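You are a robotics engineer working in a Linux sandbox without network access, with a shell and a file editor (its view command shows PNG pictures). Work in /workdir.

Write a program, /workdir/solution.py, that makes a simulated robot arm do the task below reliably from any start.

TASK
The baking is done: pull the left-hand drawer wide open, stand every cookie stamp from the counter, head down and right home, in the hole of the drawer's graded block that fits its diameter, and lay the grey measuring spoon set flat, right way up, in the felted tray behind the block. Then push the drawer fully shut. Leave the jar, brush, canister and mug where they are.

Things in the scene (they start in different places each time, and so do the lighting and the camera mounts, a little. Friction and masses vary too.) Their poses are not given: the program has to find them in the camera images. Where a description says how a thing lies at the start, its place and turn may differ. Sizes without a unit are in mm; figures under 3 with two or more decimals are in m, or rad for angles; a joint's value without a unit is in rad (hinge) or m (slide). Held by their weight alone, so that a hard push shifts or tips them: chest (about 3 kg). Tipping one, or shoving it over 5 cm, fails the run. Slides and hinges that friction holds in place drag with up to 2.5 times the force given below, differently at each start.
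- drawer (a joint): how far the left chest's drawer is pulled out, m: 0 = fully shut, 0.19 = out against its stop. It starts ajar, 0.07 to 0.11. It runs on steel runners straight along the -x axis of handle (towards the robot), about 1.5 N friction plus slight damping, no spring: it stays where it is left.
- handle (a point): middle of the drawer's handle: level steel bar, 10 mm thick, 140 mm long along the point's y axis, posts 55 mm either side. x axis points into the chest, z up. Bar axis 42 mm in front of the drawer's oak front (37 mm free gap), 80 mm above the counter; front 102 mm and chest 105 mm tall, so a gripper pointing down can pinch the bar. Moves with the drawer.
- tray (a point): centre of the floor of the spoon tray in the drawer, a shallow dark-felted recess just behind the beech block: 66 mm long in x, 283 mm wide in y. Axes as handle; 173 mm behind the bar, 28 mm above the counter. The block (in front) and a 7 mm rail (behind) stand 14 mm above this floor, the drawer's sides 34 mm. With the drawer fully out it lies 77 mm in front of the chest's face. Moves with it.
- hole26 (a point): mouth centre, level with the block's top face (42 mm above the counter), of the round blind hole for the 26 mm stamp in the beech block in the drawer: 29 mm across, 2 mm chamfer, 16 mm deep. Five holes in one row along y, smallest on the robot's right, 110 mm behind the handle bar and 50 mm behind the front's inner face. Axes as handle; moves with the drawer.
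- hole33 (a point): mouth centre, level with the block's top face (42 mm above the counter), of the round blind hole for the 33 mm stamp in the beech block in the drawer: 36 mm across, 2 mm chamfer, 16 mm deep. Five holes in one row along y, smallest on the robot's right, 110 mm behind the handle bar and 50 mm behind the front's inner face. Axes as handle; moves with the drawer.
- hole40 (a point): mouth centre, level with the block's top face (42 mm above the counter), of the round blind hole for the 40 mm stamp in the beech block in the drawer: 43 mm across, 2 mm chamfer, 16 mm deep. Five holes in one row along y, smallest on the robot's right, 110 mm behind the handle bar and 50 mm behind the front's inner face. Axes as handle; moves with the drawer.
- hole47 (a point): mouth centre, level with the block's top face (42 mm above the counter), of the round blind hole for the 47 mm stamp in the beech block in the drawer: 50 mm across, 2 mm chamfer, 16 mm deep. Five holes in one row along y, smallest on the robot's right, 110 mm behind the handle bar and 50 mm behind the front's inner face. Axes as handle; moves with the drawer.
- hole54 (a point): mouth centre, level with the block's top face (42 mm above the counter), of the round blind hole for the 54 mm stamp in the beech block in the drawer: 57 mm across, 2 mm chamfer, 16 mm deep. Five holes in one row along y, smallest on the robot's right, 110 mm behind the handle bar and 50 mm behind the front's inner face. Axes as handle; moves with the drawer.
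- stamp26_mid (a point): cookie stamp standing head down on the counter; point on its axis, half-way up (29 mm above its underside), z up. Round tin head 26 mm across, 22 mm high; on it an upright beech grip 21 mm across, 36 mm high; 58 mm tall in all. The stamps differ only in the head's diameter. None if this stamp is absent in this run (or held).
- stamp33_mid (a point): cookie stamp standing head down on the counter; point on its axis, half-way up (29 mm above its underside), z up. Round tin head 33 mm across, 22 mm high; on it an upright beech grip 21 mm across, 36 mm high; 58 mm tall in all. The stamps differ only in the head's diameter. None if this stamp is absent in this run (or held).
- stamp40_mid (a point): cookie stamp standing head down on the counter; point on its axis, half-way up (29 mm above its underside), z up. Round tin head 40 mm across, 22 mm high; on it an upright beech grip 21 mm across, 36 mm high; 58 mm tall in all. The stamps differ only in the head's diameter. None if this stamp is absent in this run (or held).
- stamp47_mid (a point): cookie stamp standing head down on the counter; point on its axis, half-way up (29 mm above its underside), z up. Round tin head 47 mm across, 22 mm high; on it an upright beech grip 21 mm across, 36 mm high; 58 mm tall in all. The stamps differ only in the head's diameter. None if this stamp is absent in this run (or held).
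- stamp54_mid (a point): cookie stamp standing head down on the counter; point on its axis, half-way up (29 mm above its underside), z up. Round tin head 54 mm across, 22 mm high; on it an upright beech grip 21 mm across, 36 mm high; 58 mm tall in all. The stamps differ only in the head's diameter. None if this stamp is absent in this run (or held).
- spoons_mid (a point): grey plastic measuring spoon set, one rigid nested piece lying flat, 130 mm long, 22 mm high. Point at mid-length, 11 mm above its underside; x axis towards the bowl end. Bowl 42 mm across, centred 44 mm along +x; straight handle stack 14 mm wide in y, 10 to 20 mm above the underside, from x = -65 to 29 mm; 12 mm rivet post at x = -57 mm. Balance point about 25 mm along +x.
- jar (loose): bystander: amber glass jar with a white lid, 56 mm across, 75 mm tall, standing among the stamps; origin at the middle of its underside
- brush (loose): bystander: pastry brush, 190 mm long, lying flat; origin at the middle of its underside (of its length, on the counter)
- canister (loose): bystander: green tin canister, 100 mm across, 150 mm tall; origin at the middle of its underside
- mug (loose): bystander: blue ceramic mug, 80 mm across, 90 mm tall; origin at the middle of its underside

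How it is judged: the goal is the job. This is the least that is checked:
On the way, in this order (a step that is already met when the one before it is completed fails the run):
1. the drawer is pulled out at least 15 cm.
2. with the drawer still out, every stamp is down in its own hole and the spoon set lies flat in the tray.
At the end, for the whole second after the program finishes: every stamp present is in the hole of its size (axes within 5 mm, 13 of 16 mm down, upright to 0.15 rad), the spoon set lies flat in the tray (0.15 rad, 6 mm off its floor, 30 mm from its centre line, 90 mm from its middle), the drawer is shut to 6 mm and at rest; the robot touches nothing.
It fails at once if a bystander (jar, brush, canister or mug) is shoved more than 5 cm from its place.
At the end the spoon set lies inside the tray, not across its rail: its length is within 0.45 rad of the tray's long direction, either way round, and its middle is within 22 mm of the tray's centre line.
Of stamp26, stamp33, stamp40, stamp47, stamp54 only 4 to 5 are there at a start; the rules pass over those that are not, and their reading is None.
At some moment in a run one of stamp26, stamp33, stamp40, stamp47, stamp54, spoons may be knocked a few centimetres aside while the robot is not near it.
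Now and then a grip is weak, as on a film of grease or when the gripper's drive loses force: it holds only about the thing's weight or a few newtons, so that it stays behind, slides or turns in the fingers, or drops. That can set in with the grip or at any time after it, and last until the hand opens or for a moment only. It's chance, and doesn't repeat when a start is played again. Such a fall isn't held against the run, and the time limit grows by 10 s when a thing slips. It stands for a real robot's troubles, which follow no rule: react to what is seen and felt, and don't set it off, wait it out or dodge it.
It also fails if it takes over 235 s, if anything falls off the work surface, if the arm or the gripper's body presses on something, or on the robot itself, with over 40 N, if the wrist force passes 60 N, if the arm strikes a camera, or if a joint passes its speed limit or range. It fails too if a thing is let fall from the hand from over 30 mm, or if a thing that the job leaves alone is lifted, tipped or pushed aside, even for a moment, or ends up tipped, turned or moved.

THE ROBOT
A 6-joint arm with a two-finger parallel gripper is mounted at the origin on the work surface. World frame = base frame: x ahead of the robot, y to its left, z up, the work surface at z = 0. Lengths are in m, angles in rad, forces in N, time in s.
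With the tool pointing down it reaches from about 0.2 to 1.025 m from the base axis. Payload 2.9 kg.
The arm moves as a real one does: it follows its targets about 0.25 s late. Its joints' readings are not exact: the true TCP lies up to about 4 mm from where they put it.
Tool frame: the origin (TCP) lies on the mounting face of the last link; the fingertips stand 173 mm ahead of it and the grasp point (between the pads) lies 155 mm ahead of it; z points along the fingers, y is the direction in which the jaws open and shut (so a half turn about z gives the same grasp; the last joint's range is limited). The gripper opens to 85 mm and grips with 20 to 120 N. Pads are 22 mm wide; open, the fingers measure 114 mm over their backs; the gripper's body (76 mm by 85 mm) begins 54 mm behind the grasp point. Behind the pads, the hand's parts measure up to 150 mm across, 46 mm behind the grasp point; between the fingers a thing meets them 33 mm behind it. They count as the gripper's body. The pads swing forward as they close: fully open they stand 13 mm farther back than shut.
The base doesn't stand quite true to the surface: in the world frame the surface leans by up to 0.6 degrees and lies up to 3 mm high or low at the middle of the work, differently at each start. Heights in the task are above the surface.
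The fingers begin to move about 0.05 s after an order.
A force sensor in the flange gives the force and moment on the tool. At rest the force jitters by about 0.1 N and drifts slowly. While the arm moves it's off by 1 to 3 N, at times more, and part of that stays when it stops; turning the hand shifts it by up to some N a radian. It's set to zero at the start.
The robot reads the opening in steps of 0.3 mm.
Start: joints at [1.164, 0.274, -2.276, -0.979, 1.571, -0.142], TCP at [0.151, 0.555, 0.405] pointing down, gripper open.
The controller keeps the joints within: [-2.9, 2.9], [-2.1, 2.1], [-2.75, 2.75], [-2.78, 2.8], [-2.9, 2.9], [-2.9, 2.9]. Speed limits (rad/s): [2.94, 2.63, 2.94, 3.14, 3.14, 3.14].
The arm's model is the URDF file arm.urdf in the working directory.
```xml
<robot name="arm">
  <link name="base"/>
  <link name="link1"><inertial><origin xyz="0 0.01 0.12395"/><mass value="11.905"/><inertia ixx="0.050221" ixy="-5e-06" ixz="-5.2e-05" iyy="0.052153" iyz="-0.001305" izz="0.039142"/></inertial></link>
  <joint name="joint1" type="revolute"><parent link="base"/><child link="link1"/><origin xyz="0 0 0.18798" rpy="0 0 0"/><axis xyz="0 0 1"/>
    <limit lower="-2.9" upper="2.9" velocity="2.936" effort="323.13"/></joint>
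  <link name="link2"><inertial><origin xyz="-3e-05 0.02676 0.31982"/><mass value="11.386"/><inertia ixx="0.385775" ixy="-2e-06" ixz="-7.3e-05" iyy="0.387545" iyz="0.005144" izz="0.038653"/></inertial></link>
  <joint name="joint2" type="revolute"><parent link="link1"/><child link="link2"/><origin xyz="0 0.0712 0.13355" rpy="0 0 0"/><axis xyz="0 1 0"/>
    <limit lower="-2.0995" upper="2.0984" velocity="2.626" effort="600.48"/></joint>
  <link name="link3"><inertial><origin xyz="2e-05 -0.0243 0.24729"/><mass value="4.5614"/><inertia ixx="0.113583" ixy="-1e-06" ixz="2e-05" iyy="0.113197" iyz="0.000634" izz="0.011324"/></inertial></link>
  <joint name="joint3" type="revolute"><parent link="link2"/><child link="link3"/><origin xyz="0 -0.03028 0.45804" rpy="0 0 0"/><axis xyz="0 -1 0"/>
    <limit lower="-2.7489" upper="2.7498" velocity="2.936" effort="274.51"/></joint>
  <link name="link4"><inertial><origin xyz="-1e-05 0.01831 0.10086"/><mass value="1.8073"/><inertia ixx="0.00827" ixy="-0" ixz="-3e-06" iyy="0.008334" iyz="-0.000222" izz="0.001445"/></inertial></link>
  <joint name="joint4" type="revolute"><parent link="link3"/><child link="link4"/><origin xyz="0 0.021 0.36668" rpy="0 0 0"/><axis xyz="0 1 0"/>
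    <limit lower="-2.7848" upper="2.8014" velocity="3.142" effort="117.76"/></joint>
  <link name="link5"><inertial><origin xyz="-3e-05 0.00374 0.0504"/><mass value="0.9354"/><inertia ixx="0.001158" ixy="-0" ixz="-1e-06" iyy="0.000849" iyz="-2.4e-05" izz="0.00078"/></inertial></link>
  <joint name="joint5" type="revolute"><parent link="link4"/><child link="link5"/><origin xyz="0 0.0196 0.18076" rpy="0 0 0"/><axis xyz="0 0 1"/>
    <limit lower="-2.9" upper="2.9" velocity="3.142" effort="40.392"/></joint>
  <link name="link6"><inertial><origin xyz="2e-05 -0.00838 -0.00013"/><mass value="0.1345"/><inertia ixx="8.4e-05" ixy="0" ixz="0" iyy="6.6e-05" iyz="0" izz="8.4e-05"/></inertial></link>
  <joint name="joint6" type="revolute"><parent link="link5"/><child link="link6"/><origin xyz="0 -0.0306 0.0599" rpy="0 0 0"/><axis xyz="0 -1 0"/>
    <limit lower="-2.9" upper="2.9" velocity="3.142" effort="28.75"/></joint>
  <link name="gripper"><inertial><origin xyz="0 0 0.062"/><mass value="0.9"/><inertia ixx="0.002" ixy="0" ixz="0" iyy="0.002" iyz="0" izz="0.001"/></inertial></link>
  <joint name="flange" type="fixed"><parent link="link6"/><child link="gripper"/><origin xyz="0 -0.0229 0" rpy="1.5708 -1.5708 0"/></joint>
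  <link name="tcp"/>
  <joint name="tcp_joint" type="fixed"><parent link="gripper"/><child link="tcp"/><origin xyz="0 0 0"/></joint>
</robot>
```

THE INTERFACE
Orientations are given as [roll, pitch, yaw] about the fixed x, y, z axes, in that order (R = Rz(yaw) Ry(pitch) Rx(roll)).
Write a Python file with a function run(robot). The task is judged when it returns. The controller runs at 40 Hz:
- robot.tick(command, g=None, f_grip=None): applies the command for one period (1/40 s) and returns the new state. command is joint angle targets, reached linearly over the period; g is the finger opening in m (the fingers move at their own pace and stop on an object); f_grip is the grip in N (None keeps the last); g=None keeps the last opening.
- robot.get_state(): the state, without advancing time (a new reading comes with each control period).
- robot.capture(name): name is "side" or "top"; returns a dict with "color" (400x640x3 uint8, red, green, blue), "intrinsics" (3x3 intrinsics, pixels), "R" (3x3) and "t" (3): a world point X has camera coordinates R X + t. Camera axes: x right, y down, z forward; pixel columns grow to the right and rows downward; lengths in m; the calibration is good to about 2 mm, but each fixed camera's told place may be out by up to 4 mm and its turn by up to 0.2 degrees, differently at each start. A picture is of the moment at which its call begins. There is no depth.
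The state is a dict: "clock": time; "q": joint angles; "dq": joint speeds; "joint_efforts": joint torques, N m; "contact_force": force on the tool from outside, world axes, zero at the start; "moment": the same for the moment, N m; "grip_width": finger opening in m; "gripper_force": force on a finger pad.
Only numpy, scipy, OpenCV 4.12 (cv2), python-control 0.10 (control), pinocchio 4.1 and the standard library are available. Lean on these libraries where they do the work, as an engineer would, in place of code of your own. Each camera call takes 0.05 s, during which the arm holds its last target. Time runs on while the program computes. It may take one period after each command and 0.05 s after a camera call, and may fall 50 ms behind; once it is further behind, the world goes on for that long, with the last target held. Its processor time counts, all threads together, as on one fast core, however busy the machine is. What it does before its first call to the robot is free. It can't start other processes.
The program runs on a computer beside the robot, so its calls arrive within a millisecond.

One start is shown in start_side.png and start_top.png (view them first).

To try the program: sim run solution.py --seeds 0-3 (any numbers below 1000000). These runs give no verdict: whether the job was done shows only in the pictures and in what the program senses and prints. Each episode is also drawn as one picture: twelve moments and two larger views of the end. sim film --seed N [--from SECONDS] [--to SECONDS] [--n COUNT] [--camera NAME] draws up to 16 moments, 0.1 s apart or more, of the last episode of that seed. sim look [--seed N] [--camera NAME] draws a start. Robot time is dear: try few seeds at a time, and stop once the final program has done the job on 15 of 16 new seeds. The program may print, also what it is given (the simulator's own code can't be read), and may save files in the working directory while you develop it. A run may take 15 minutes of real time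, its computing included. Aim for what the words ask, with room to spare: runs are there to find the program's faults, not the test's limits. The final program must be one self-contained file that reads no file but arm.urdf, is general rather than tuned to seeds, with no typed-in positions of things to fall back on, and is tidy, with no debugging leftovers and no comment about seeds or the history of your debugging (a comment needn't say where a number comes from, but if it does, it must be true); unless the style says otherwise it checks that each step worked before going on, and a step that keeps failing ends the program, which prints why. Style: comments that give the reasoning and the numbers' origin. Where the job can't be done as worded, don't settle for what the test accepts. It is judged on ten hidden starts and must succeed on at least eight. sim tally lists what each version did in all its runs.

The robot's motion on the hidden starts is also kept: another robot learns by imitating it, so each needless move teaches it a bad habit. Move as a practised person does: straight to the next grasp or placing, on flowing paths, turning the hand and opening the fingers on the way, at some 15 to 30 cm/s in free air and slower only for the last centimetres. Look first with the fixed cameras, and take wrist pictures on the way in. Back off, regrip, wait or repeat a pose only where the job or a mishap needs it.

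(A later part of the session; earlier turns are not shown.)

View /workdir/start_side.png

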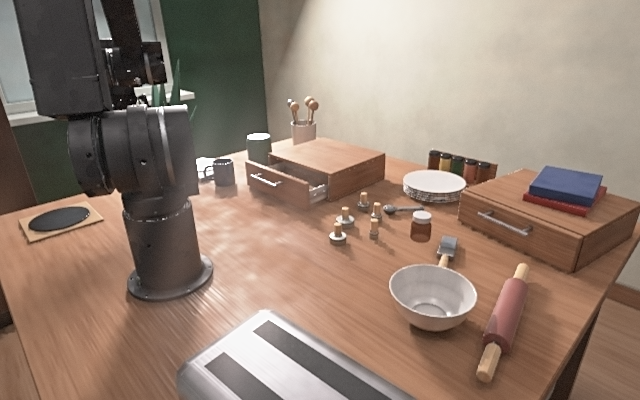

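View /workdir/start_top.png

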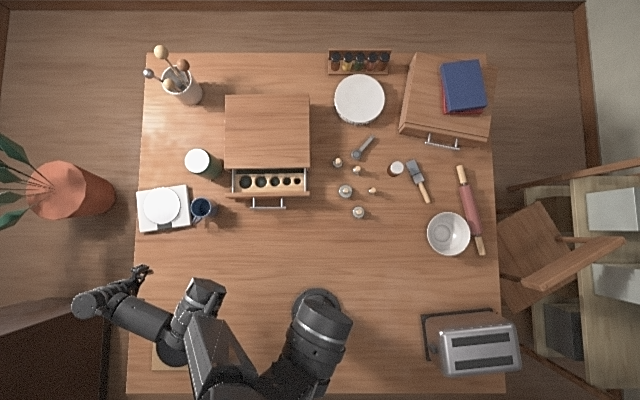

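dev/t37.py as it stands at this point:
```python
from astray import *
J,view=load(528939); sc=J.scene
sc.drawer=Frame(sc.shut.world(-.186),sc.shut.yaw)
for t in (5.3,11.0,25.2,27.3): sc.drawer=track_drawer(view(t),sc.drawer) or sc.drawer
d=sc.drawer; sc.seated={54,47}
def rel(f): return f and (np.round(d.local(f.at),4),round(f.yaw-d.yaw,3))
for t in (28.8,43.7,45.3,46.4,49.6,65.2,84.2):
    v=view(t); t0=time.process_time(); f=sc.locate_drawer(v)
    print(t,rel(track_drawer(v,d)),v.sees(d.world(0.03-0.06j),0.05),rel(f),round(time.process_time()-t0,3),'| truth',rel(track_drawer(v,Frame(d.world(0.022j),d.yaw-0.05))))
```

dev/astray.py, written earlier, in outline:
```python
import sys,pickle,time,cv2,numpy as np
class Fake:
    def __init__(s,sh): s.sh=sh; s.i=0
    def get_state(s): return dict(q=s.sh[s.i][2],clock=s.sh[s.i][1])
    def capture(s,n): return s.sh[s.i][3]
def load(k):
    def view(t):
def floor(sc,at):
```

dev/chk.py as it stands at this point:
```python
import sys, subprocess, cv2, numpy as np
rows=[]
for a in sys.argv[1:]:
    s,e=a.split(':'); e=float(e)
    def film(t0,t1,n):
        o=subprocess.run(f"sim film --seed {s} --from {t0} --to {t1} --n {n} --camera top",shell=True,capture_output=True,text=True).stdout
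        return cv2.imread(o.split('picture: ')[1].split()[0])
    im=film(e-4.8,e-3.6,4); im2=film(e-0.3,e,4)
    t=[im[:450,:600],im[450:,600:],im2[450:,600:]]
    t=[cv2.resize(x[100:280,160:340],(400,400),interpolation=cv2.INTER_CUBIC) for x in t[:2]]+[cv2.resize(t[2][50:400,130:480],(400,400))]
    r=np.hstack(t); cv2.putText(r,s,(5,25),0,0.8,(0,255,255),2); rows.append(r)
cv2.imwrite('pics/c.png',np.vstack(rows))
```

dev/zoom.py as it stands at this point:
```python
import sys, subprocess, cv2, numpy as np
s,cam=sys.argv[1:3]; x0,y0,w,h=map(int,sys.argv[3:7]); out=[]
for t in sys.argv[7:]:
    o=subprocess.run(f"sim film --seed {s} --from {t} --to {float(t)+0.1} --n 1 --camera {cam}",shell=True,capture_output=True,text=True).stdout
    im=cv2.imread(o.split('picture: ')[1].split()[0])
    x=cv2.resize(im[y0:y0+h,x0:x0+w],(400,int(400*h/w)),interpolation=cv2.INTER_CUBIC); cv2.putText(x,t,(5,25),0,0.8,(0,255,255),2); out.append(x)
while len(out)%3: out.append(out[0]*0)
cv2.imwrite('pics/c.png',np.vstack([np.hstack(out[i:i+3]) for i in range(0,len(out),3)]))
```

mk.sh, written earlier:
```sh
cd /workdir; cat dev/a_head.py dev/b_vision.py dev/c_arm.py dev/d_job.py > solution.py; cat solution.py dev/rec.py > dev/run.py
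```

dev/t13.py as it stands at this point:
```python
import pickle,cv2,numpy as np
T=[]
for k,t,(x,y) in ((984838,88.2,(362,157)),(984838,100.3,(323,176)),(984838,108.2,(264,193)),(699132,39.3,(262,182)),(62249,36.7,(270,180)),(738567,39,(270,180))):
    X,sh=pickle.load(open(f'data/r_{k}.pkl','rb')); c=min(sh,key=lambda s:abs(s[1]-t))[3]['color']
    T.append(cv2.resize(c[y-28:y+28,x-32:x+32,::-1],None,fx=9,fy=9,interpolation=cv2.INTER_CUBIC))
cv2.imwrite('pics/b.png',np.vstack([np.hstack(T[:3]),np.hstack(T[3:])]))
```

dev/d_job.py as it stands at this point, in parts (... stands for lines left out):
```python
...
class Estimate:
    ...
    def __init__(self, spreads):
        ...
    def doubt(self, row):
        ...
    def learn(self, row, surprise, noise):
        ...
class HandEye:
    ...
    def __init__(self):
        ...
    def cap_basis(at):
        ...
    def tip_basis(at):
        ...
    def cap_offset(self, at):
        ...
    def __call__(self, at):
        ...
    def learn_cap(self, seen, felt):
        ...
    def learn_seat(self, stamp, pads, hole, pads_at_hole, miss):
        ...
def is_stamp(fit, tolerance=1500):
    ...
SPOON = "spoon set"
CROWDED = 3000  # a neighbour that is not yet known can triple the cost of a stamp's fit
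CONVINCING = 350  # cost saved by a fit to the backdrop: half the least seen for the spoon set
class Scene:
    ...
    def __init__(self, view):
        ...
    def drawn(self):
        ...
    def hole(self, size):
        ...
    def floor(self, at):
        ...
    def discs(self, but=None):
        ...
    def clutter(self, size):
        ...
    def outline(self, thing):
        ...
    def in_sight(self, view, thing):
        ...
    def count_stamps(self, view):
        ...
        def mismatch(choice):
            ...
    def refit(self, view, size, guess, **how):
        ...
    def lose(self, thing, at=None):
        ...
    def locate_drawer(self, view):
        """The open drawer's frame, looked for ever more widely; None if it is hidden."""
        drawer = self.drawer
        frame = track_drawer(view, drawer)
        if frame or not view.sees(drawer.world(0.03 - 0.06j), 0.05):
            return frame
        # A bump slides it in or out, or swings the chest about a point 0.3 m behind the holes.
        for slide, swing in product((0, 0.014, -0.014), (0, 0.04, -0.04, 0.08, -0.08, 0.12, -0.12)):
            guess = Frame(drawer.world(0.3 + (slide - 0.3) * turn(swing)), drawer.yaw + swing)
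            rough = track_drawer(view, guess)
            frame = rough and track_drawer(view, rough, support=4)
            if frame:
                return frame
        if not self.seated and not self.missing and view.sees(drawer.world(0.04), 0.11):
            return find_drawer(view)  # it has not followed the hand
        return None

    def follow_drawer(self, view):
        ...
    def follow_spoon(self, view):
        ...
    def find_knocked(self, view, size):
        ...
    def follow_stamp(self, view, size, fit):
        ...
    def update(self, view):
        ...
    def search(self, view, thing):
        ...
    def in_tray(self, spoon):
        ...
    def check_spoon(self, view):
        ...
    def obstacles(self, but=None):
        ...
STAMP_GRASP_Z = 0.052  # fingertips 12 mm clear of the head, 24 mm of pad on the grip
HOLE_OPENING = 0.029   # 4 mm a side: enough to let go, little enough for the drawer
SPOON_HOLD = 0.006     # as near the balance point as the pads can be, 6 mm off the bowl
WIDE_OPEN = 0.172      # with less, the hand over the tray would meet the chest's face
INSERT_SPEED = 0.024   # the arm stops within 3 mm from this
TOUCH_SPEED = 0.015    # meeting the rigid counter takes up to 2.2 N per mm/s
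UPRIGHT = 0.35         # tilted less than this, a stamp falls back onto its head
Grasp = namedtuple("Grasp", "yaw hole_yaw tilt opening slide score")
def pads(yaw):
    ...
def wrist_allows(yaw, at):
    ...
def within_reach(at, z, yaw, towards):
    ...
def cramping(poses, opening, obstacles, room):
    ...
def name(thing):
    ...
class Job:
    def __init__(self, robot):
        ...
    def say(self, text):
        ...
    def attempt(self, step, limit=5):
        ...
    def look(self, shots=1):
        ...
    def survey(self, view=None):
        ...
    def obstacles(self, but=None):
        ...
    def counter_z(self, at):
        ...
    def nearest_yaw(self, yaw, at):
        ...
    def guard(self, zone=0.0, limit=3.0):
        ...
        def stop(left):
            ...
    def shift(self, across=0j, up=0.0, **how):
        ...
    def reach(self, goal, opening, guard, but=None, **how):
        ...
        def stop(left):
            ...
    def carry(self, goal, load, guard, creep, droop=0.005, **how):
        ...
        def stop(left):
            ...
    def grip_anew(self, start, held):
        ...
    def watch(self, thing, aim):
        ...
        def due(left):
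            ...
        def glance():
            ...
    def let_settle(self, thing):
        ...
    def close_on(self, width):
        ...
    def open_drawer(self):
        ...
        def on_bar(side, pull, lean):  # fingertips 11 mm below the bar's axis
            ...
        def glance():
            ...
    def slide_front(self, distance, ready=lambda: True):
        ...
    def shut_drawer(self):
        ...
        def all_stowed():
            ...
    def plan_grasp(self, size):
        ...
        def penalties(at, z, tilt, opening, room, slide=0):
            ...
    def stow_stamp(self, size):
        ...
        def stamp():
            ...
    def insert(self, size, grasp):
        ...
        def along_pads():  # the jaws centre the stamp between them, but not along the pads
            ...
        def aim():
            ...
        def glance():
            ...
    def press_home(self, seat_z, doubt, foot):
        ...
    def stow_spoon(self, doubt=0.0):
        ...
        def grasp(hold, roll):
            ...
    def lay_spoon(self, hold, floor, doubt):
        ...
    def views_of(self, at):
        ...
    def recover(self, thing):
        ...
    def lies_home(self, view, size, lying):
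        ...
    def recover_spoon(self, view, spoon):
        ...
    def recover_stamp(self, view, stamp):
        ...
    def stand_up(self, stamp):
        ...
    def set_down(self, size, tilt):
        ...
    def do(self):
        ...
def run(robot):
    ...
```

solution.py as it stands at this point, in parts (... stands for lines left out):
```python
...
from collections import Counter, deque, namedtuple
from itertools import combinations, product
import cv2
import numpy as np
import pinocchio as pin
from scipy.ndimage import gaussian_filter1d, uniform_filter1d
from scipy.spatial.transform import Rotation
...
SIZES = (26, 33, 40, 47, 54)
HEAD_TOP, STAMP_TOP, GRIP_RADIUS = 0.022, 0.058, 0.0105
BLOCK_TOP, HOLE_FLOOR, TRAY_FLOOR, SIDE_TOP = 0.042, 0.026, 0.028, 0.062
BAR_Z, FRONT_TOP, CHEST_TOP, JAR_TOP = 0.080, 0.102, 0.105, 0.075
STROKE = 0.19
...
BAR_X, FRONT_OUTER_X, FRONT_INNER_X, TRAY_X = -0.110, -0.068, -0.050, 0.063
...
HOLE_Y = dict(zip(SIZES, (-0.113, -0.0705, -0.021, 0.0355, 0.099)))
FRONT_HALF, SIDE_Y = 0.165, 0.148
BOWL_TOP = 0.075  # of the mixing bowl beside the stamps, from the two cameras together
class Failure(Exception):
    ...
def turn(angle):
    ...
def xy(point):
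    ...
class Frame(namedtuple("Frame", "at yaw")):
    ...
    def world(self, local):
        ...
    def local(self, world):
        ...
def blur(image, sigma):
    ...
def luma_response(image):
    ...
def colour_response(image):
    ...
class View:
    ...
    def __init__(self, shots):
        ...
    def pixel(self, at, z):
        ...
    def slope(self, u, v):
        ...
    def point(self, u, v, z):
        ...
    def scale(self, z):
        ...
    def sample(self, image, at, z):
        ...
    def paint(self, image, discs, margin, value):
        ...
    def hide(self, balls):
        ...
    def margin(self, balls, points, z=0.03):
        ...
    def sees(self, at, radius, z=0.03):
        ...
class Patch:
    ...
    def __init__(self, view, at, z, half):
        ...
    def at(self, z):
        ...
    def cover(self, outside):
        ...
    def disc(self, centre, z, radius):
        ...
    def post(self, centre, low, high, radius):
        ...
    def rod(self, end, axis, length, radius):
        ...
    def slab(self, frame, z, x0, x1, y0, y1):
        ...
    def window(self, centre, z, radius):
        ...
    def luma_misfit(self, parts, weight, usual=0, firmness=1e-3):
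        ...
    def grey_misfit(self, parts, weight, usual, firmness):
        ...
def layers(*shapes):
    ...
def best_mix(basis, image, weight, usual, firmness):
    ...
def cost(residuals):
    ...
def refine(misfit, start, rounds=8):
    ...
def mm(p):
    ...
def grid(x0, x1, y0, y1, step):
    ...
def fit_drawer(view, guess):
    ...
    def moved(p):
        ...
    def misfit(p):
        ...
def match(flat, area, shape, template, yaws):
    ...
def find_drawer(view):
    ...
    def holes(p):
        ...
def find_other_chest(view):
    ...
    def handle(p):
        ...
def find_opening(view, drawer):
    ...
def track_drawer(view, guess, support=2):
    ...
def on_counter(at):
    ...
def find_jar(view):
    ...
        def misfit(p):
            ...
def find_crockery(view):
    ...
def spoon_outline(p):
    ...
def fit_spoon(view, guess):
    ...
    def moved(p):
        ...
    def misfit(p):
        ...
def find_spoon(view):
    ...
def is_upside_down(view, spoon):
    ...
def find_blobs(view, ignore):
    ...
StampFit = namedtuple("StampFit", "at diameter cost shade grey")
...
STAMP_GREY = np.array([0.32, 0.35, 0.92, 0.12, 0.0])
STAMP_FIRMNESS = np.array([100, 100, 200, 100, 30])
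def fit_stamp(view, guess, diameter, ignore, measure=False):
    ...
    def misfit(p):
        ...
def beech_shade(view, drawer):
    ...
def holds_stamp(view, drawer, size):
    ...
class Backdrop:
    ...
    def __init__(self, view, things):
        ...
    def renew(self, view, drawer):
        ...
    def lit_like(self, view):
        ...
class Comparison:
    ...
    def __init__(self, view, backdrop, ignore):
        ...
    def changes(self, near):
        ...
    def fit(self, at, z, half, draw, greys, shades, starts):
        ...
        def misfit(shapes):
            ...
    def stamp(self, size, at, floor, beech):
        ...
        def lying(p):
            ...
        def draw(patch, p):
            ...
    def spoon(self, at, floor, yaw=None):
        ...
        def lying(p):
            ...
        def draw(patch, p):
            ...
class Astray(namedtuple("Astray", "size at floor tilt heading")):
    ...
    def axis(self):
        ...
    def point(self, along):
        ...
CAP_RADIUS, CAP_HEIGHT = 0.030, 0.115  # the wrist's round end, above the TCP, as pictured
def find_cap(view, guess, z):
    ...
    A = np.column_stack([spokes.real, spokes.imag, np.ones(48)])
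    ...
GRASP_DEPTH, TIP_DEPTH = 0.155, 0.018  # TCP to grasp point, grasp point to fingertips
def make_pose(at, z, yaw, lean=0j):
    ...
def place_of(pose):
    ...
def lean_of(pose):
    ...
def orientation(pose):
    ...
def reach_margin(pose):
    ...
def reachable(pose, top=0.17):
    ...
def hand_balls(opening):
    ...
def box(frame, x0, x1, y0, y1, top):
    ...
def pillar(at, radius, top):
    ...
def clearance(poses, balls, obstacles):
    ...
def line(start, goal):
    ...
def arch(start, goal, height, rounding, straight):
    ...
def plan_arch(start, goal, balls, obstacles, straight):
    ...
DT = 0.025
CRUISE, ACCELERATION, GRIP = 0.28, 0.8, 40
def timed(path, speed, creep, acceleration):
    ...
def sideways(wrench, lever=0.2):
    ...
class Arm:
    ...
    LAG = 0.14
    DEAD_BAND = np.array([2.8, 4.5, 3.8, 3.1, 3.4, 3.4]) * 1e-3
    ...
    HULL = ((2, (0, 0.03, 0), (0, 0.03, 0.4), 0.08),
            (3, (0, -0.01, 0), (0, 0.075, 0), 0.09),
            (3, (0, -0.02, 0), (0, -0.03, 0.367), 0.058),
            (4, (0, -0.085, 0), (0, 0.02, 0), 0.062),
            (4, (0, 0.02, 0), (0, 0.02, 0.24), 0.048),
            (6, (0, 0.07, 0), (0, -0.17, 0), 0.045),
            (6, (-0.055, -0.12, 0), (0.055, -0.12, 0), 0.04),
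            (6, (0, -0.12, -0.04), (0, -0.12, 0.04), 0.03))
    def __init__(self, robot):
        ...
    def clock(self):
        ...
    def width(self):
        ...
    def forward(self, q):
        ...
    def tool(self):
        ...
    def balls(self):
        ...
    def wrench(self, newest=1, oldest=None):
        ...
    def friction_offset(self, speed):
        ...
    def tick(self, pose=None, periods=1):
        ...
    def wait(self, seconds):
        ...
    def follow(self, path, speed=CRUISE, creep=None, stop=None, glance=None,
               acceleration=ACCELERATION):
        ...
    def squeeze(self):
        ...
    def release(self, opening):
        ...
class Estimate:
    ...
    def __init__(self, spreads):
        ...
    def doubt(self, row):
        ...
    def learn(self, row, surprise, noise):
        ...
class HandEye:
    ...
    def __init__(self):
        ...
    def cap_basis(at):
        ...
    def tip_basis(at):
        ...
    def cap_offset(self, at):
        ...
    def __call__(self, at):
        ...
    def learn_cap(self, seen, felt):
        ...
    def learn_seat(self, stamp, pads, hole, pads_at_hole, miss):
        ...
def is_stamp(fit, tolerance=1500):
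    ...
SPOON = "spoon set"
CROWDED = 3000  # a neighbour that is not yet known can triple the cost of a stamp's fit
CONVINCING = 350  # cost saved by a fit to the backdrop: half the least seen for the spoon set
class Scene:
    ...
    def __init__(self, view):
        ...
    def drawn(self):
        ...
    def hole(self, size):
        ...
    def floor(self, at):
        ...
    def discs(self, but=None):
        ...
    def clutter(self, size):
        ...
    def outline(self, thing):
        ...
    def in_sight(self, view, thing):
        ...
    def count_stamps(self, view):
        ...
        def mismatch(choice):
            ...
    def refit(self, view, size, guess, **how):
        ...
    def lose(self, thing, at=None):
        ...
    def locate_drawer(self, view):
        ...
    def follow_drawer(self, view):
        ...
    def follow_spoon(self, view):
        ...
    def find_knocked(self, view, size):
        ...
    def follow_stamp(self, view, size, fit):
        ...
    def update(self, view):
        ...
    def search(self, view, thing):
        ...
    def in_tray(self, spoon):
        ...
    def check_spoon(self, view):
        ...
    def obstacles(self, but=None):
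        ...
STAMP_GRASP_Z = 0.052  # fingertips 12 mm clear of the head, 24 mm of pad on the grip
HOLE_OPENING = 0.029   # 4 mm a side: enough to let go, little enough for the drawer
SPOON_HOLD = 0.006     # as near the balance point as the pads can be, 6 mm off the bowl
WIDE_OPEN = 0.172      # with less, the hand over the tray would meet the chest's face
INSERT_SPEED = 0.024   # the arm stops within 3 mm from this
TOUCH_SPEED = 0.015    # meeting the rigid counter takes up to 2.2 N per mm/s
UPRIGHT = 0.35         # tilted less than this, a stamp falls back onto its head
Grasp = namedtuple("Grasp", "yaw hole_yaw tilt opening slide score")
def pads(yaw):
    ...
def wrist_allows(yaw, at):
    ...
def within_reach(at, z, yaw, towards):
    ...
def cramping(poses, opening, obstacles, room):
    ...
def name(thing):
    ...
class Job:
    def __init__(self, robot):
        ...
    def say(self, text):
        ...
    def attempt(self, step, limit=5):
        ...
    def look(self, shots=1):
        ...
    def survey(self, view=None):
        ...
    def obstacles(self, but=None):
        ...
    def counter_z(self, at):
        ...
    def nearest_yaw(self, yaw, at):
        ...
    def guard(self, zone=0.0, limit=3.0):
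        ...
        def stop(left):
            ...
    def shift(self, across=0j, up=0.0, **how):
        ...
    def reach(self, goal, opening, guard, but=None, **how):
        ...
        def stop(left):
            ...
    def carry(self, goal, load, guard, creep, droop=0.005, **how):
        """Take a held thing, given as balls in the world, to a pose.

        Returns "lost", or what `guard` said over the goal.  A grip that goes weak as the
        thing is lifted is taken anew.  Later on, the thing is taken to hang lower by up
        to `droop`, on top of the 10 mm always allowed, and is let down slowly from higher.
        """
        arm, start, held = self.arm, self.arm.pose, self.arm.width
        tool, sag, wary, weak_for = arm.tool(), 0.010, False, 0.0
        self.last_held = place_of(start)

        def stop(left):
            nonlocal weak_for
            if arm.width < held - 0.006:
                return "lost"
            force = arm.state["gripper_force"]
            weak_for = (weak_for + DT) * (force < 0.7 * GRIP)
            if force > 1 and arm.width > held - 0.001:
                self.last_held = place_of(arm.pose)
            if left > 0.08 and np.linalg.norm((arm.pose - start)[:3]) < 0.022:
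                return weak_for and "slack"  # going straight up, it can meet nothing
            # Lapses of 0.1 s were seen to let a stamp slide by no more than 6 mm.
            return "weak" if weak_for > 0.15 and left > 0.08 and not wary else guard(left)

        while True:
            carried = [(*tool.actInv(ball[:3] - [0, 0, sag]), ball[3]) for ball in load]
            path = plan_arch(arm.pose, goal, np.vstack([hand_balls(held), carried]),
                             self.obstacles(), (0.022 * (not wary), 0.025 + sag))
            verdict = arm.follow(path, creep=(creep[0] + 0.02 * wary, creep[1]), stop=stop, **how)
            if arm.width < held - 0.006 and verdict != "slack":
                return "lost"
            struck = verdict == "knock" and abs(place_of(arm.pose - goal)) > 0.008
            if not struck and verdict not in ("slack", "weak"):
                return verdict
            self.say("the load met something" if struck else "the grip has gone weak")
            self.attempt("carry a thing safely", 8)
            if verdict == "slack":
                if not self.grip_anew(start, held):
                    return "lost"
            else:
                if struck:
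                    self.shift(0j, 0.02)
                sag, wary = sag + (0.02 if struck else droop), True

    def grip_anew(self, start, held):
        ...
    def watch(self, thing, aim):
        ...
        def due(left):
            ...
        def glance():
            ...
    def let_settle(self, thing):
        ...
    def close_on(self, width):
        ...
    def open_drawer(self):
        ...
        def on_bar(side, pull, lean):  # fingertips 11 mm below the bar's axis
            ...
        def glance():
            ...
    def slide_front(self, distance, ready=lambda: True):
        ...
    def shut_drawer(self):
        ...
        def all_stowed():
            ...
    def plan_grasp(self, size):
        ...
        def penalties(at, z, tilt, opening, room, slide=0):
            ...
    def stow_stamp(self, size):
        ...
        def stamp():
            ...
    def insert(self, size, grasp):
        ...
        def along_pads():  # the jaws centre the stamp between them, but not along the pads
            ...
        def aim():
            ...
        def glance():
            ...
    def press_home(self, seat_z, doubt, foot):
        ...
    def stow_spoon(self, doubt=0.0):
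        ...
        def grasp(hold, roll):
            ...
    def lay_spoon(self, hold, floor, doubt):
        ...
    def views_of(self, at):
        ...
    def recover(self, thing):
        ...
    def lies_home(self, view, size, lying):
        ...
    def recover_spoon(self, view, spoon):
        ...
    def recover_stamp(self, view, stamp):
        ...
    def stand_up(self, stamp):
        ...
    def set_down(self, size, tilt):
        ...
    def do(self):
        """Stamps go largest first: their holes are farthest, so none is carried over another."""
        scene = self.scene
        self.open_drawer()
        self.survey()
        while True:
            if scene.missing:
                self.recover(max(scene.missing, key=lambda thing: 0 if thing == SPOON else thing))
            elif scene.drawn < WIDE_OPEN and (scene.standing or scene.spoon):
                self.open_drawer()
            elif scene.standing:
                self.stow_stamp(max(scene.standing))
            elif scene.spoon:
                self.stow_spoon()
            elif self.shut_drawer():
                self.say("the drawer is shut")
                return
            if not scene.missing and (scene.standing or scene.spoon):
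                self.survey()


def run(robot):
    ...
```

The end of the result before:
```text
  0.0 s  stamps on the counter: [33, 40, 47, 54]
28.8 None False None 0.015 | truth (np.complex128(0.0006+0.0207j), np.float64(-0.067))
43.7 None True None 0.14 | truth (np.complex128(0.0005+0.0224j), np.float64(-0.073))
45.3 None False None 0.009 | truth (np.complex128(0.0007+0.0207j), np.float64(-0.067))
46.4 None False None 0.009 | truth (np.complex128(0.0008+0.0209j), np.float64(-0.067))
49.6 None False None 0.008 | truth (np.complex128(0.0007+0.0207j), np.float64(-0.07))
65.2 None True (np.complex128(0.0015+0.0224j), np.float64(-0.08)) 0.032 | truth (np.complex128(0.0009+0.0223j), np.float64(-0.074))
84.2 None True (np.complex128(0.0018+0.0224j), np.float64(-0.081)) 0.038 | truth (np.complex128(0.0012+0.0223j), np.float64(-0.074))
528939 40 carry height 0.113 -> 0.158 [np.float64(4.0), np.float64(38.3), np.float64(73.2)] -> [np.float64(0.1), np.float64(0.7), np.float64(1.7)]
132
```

```bash
cd /workdir; sed -i 's/rough, support=4)/rough, support=3)/' dev/d_job.py; sh dev/mk.sh; python3 dev/t37.py | grep -E "^(43|65)"; cat > dev/t39.py <<'E'
from astray import *
rng=np.random.default_rng(0); res=[]
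for k in (1655,738567,62249,699132,646489,897454,713340,798363,805172,713905,472208):
    X,sh=pickle.load(open(f'data/r_{k}.pkl','rb')); J,view=load(k); sc=J.scene; d=Frame(sc.shut.world(-.186),sc.shut.yaw); sc.seated={1}
    for i in range(5,len(sh)):
        v=view(i); f=track_drawer(v,d)
        if not f: continue
        d=f
        if not v.sees(d.world(0.03-0.06j),0.06): continue
        for _ in range(3):
            sw,sl=rng.uniform(-.13,.13),rng.uniform(-.02,.02)
            sc.drawer=Frame(d.world(0.3+(sl-0.3)*turn(sw)),d.yaw+sw); g=sc.locate_drawer(v)
            res.append(np.nan if g is None else abs(g.at-d.at))
            if g and abs(g.at-d.at)>.004: print(k,round(sh[i][1],1),round(sw,2),round(sl,3),np.round(d.local(g.at),3),track_drawer(v,sc.drawer) is not None)
res=np.array(res); print(len(res),'none',np.isnan(res).sum(),'>2mm',(res>.002).sum(),'>4mm',(res>.004).sum())
E
python3 dev/t39.py | grep -v "stamps on" | tail -30
```

```text
43.7 None True None 0.205 | truth (np.complex128(0.0005+0.0224j), np.float64(-0.073))
65.2 None True (np.complex128(0.0015+0.0224j), np.float64(-0.08)) 0.061 | truth (np.complex128(0.0009+0.0223j), np.float64(-0.074))
472208 64.0 0.11 0.018 (0.041-0j) False
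366 none 16 >2mm 2 >4mm 1
```

```bash
cd /workdir; sed -i 's/rough, support=3)/rough, support=2.5)/' dev/d_job.py; sh dev/mk.sh; python3 dev/t37.py | grep -E "^(43|65)"; python3 dev/t39.py | grep -v "stamps on" | tail; md5sum solution.py; sim run solution.py --seeds 403 2>&1 | cut -c1-200
```

```text
43.7 None True (np.complex128(0.0016+0.0226j), np.float64(-0.083)) 0.065 | truth (np.complex128(0.0005+0.0224j), np.float64(-0.073))
65.2 None True (np.complex128(0.0015+0.0224j), np.float64(-0.08)) 0.065 | truth (np.complex128(0.0009+0.0223j), np.float64(-0.074))
472208 64.0 0.11 0.018 (0.041-0j) False
366 none 16 >2mm 2 >4mm 1
ac3bd8c76600439e08fef852726cfc3c  solution.py
seed 403: ran (44.44 s, 0.14 s of it while the program computed)
  peaks (forces smoothed over 0.04 s; joint_speed as a share of its limit): {'wrist_N': 16.24, 'joint_speed': 0.47}
  printed:
      0.0 s  stamps on the counter: [33, 40, 47, 54]
      5.2 s  handle drawn out to 186 mm
     12.0 s  54 mm stamp seated
     12.0 s  moved: 40 mm stamp
     19.3 s  47 mm stamp seated
     24.5 s  40 mm stamp seated
     27.4 s  the grip has gone weak
     31.9 s  33 mm stamp seated
     38.1 s  spoon set laid in the tray
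     43.1 s  the drawer is shut
seed 403 drawn, picture: /workdir/pics/film_79_403.png
1 run
```

```bash
cd /workdir; python3 dev/chk.py 302:55.5 400:47.7 401:51.5 402:48.5 403:44.4; sim run solution.py --seeds 500-503 2>&1 | tee dev/log_500.txt
```

View /workdir/pics/c.png

```text
seed 500: ran (48.78 s, 0.42 s of it while the program computed)
  peaks (forces smoothed over 0.04 s; joint_speed as a share of its limit): {'wrist_N': 15.52, 'joint_speed': 0.44}
  printed:
      0.0 s  stamps on the counter: [26, 40, 47, 54]
      4.7 s  handle drawn out to 175 mm
     11.0 s  54 mm stamp seated
     18.2 s  47 mm stamp seated
     21.4 s  found the 40 mm stamp
     26.9 s  40 mm stamp seated
     36.5 s  26 mm stamp seated
     42.4 s  spoon set laid in the tray
     47.5 s  the drawer is shut
seed 501: ran (50.55 s, 0.47 s of it while the program computed)
  peaks (forces smoothed over 0.04 s; joint_speed as a share of its limit): {'wrist_N': 16.07, 'joint_speed': 0.47}
  printed:
      0.0 s  stamps on the counter: [26, 33, 40, 47, 54]
      5.1 s  handle drawn out to 186 mm
     12.3 s  54 mm stamp seated
     12.3 s  moved: spoon set
     20.3 s  47 mm stamp seated
     25.9 s  40 mm stamp seated
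     32.4 s  33 mm stamp seated
     38.2 s  26 mm stamp seated
     44.3 s  spoon set laid in the tray
     49.2 s  the drawer is shut
seed 502: ran (43.93 s, 0.38 s of it while the program computed)
  peaks (forces smoothed over 0.04 s; joint_speed as a share of its limit): {'wrist_N': 14.17, 'joint_speed': 0.48}
  printed:
      0.0 s  stamps on the counter: [33, 40, 47, 54]
      5.0 s  handle drawn out to 187 mm
     12.3 s  54 mm stamp seated
     19.2 s  47 mm stamp seated
     25.5 s  40 mm stamp seated
     31.7 s  33 mm stamp seated
     37.6 s  spoon set laid in the tray
     42.6 s  the drawer is shut
seed 503: ran (50.76 s, 0.36 s of it while the program computed)
  peaks (forces smoothed over 0.04 s; joint_speed as a share of its limit): {'wrist_N': 14.62, 'joint_speed': 0.47}
  printed:
      0.0 s  stamps on the counter: [26, 33, 40, 47, 54]
      4.6 s  handle drawn out to 186 mm
     12.6 s  54 mm stamp seated
     18.6 s  47 mm stamp seated
     26.2 s  40 mm stamp seated
     32.7 s  33 mm stamp seated
     38.7 s  26 mm stamp seated
     44.4 s  spoon set laid in the tray
     49.5 s  the drawer is shut
seed 500 drawn, picture: /workdir/pics/film_83_500.png
seed 501 drawn, picture: /workdir/pics/film_83_501.png
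seed 502 drawn, picture: /workdir/pics/film_83_502.png
seed 503 drawn, picture: /workdir/pics/film_83_503.png
4 run
```

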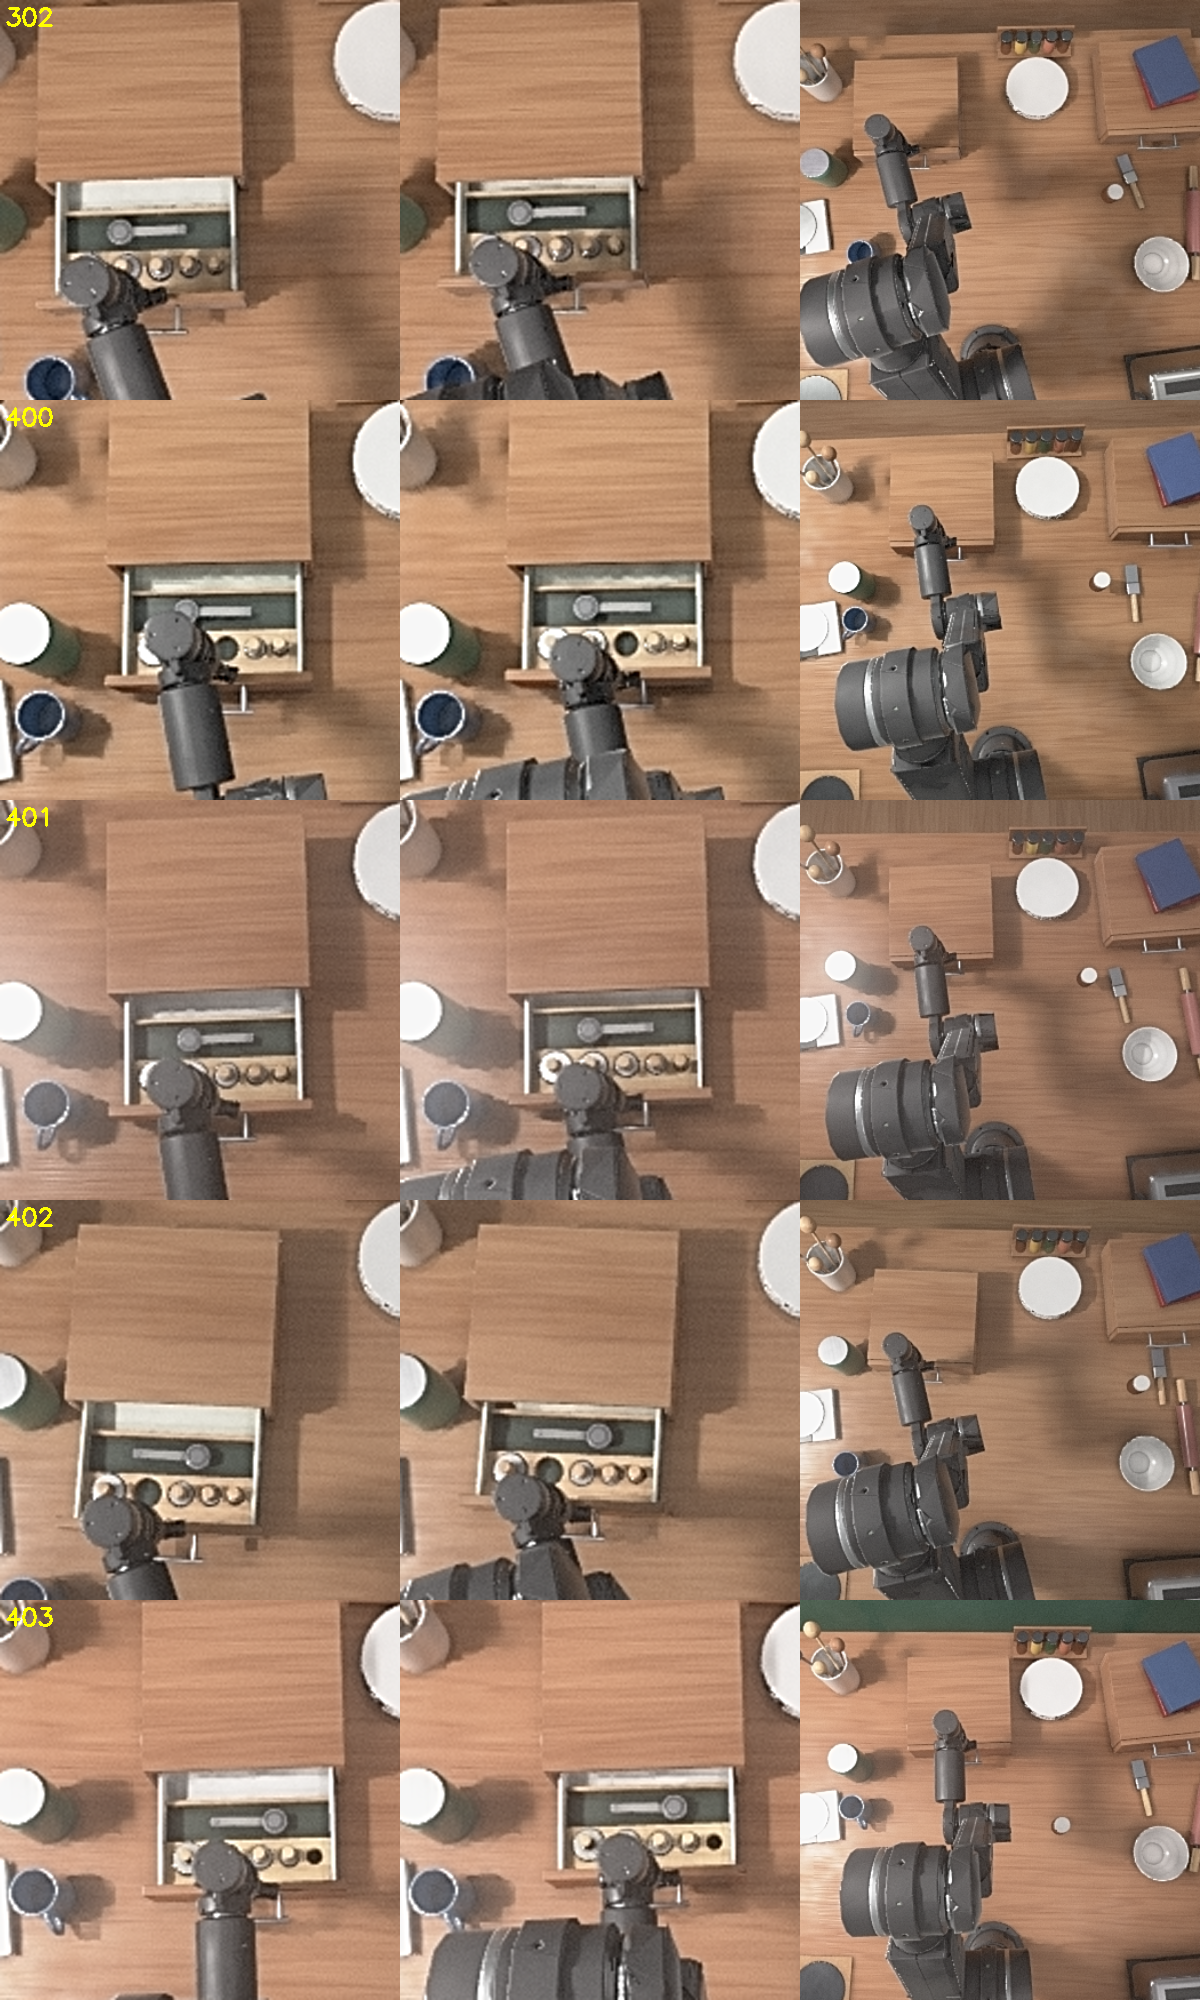

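```bash
cd /workdir; python3 dev/zoom.py 500 top 160 110 280 220 18.2 19.2 19.8 21.3 23 27 28.5 30 31.5; cp pics/c.png pics/c1.png; python3 dev/chk.py 500:48.7 501:50.5 502:43.9 503:50.7
```

View /workdir/pics/c1.png

View /workdir/pics/c.png

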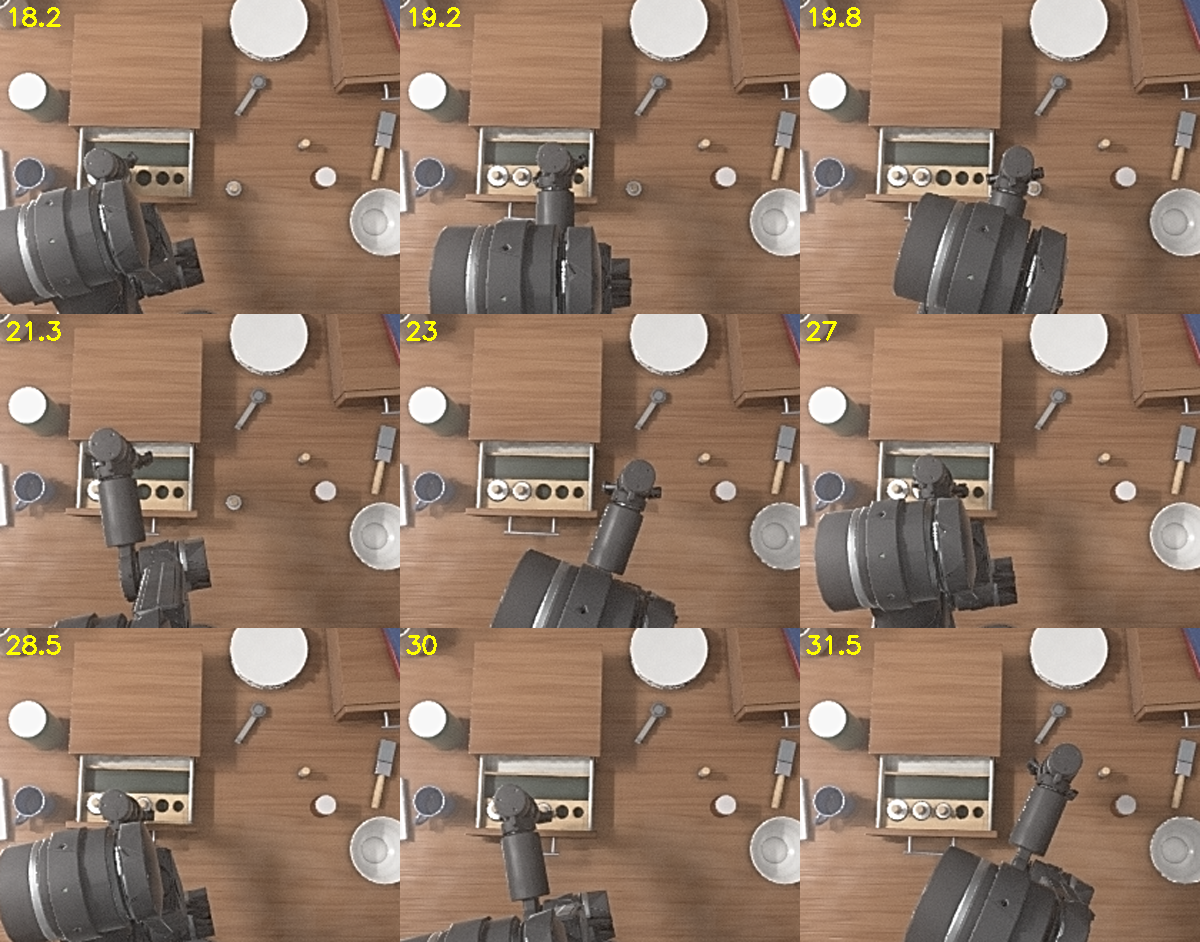

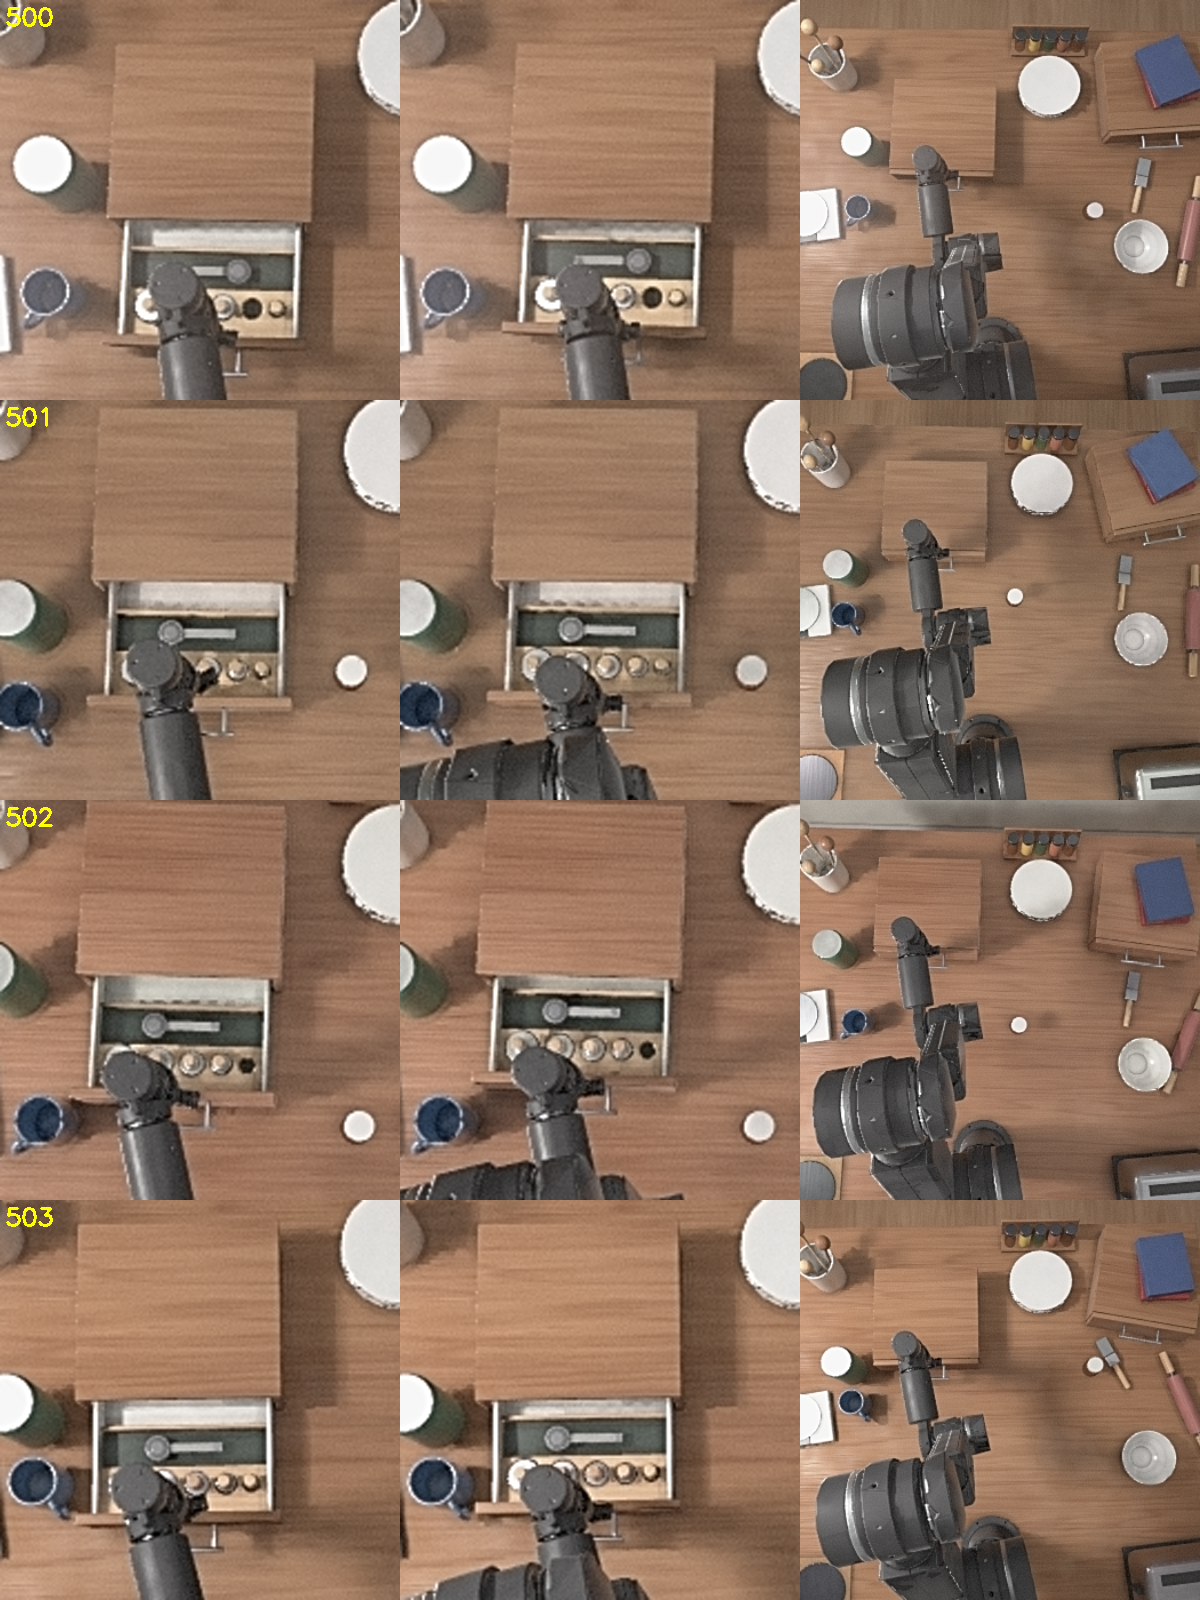

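```bash
cd /workdir; python3 - <<'E'
p='dev/d_job.py'; s=open(p).read()
a='''        while True:
            if scene.missing:
'''
assert s.count(a)==1
s=s.replace(a,'''        while True:
            spare = 0 if scene.seated else 0.004  # seating the stamps may nudge the drawer in
            if scene.missing:
''')
a="elif scene.drawn < WIDE_OPEN and"
assert s.count(a)==1
s=s.replace(a,"elif scene.drawn < WIDE_OPEN + spare and")
open(p,'w').write(s)
E
sh dev/mk.sh; awk 'length>100' solution.py; python3 -m pyflakes solution.py 2>&1 | head; md5sum solution.py; sim run solution.py --seeds 600-603 2>&1 | tee dev/log_600.txt
```

```text
2827450766450291389d9c2cf34524c3  solution.py
seed 600: ran (57.69 s, 0.47 s of it while the program computed)
  peaks (forces smoothed over 0.04 s; joint_speed as a share of its limit): {'wrist_N': 17.13, 'joint_speed': 0.48}
  printed:
      0.0 s  stamps on the counter: [26, 33, 40, 47, 54]
      4.6 s  handle drawn out to 150 mm
     16.8 s  54 mm stamp seated
     16.8 s  moved: 47 mm stamp
     18.7 s  moved: 47 mm stamp
     18.9 s  moved: 47 mm stamp
     20.6 s  found the 47 mm stamp
     27.1 s  47 mm stamp seated
     34.6 s  40 mm stamp seated
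     39.6 s  33 mm stamp seated
     45.4 s  26 mm stamp seated
     51.2 s  spoon set laid in the tray
     56.4 s  the drawer is shut
seed 601: ran (46.09 s, 0.69 s of it while the program computed)
  peaks (forces smoothed over 0.04 s; joint_speed as a share of its limit): {'wrist_N': 14.91, 'joint_speed': 0.54}
  printed:
      0.0 s  stamps on the counter: [26, 33, 40, 47]
      5.0 s  handle drawn out to 186 mm
     12.8 s  47 mm stamp seated
     14.2 s  moved: 40 mm stamp
     16.2 s  found the 40 mm stamp
     22.3 s  40 mm stamp seated
     28.8 s  33 mm stamp seated
     33.5 s  26 mm stamp seated
     39.8 s  spoon set laid in the tray
     44.8 s  the drawer is shut
seed 602: ran (43.58 s, 0.4 s of it while the program computed)
  peaks (forces smoothed over 0.04 s; joint_speed as a share of its limit): {'wrist_N': 14.09, 'joint_speed': 0.46}
  printed:
      0.0 s  stamps on the counter: [26, 40, 47, 54]
      5.0 s  handle drawn out to 186 mm
     12.8 s  54 mm stamp seated
     18.4 s  47 mm stamp seated
     25.5 s  40 mm stamp seated
     30.9 s  26 mm stamp seated
     37.2 s  spoon set laid in the tray
     42.3 s  the drawer is shut
seed 603: ran (57.73 s, 0.23 s of it while the program computed)
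  peaks (forces smoothed over 0.04 s; joint_speed as a share of its limit): {'wrist_N': 17.33, 'joint_speed': 0.53}
  printed:
      0.0 s  stamps on the counter: [26, 33, 40, 47, 54]
      4.9 s  handle drawn out to 186 mm
     11.6 s  54 mm stamp seated
     17.9 s  47 mm stamp seated
     24.3 s  40 mm stamp seated
     36.1 s  33 mm stamp seated
     45.1 s  26 mm stamp seated
     51.4 s  spoon set laid in the tray
     56.4 s  the drawer is shut
seed 600 drawn, picture: /workdir/pics/film_87_600.png
seed 601 drawn, picture: /workdir/pics/film_87_601.png
seed 602 drawn, picture: /workdir/pics/film_87_602.png
seed 603 drawn, picture: /workdir/pics/film_87_603.png
4 run
```

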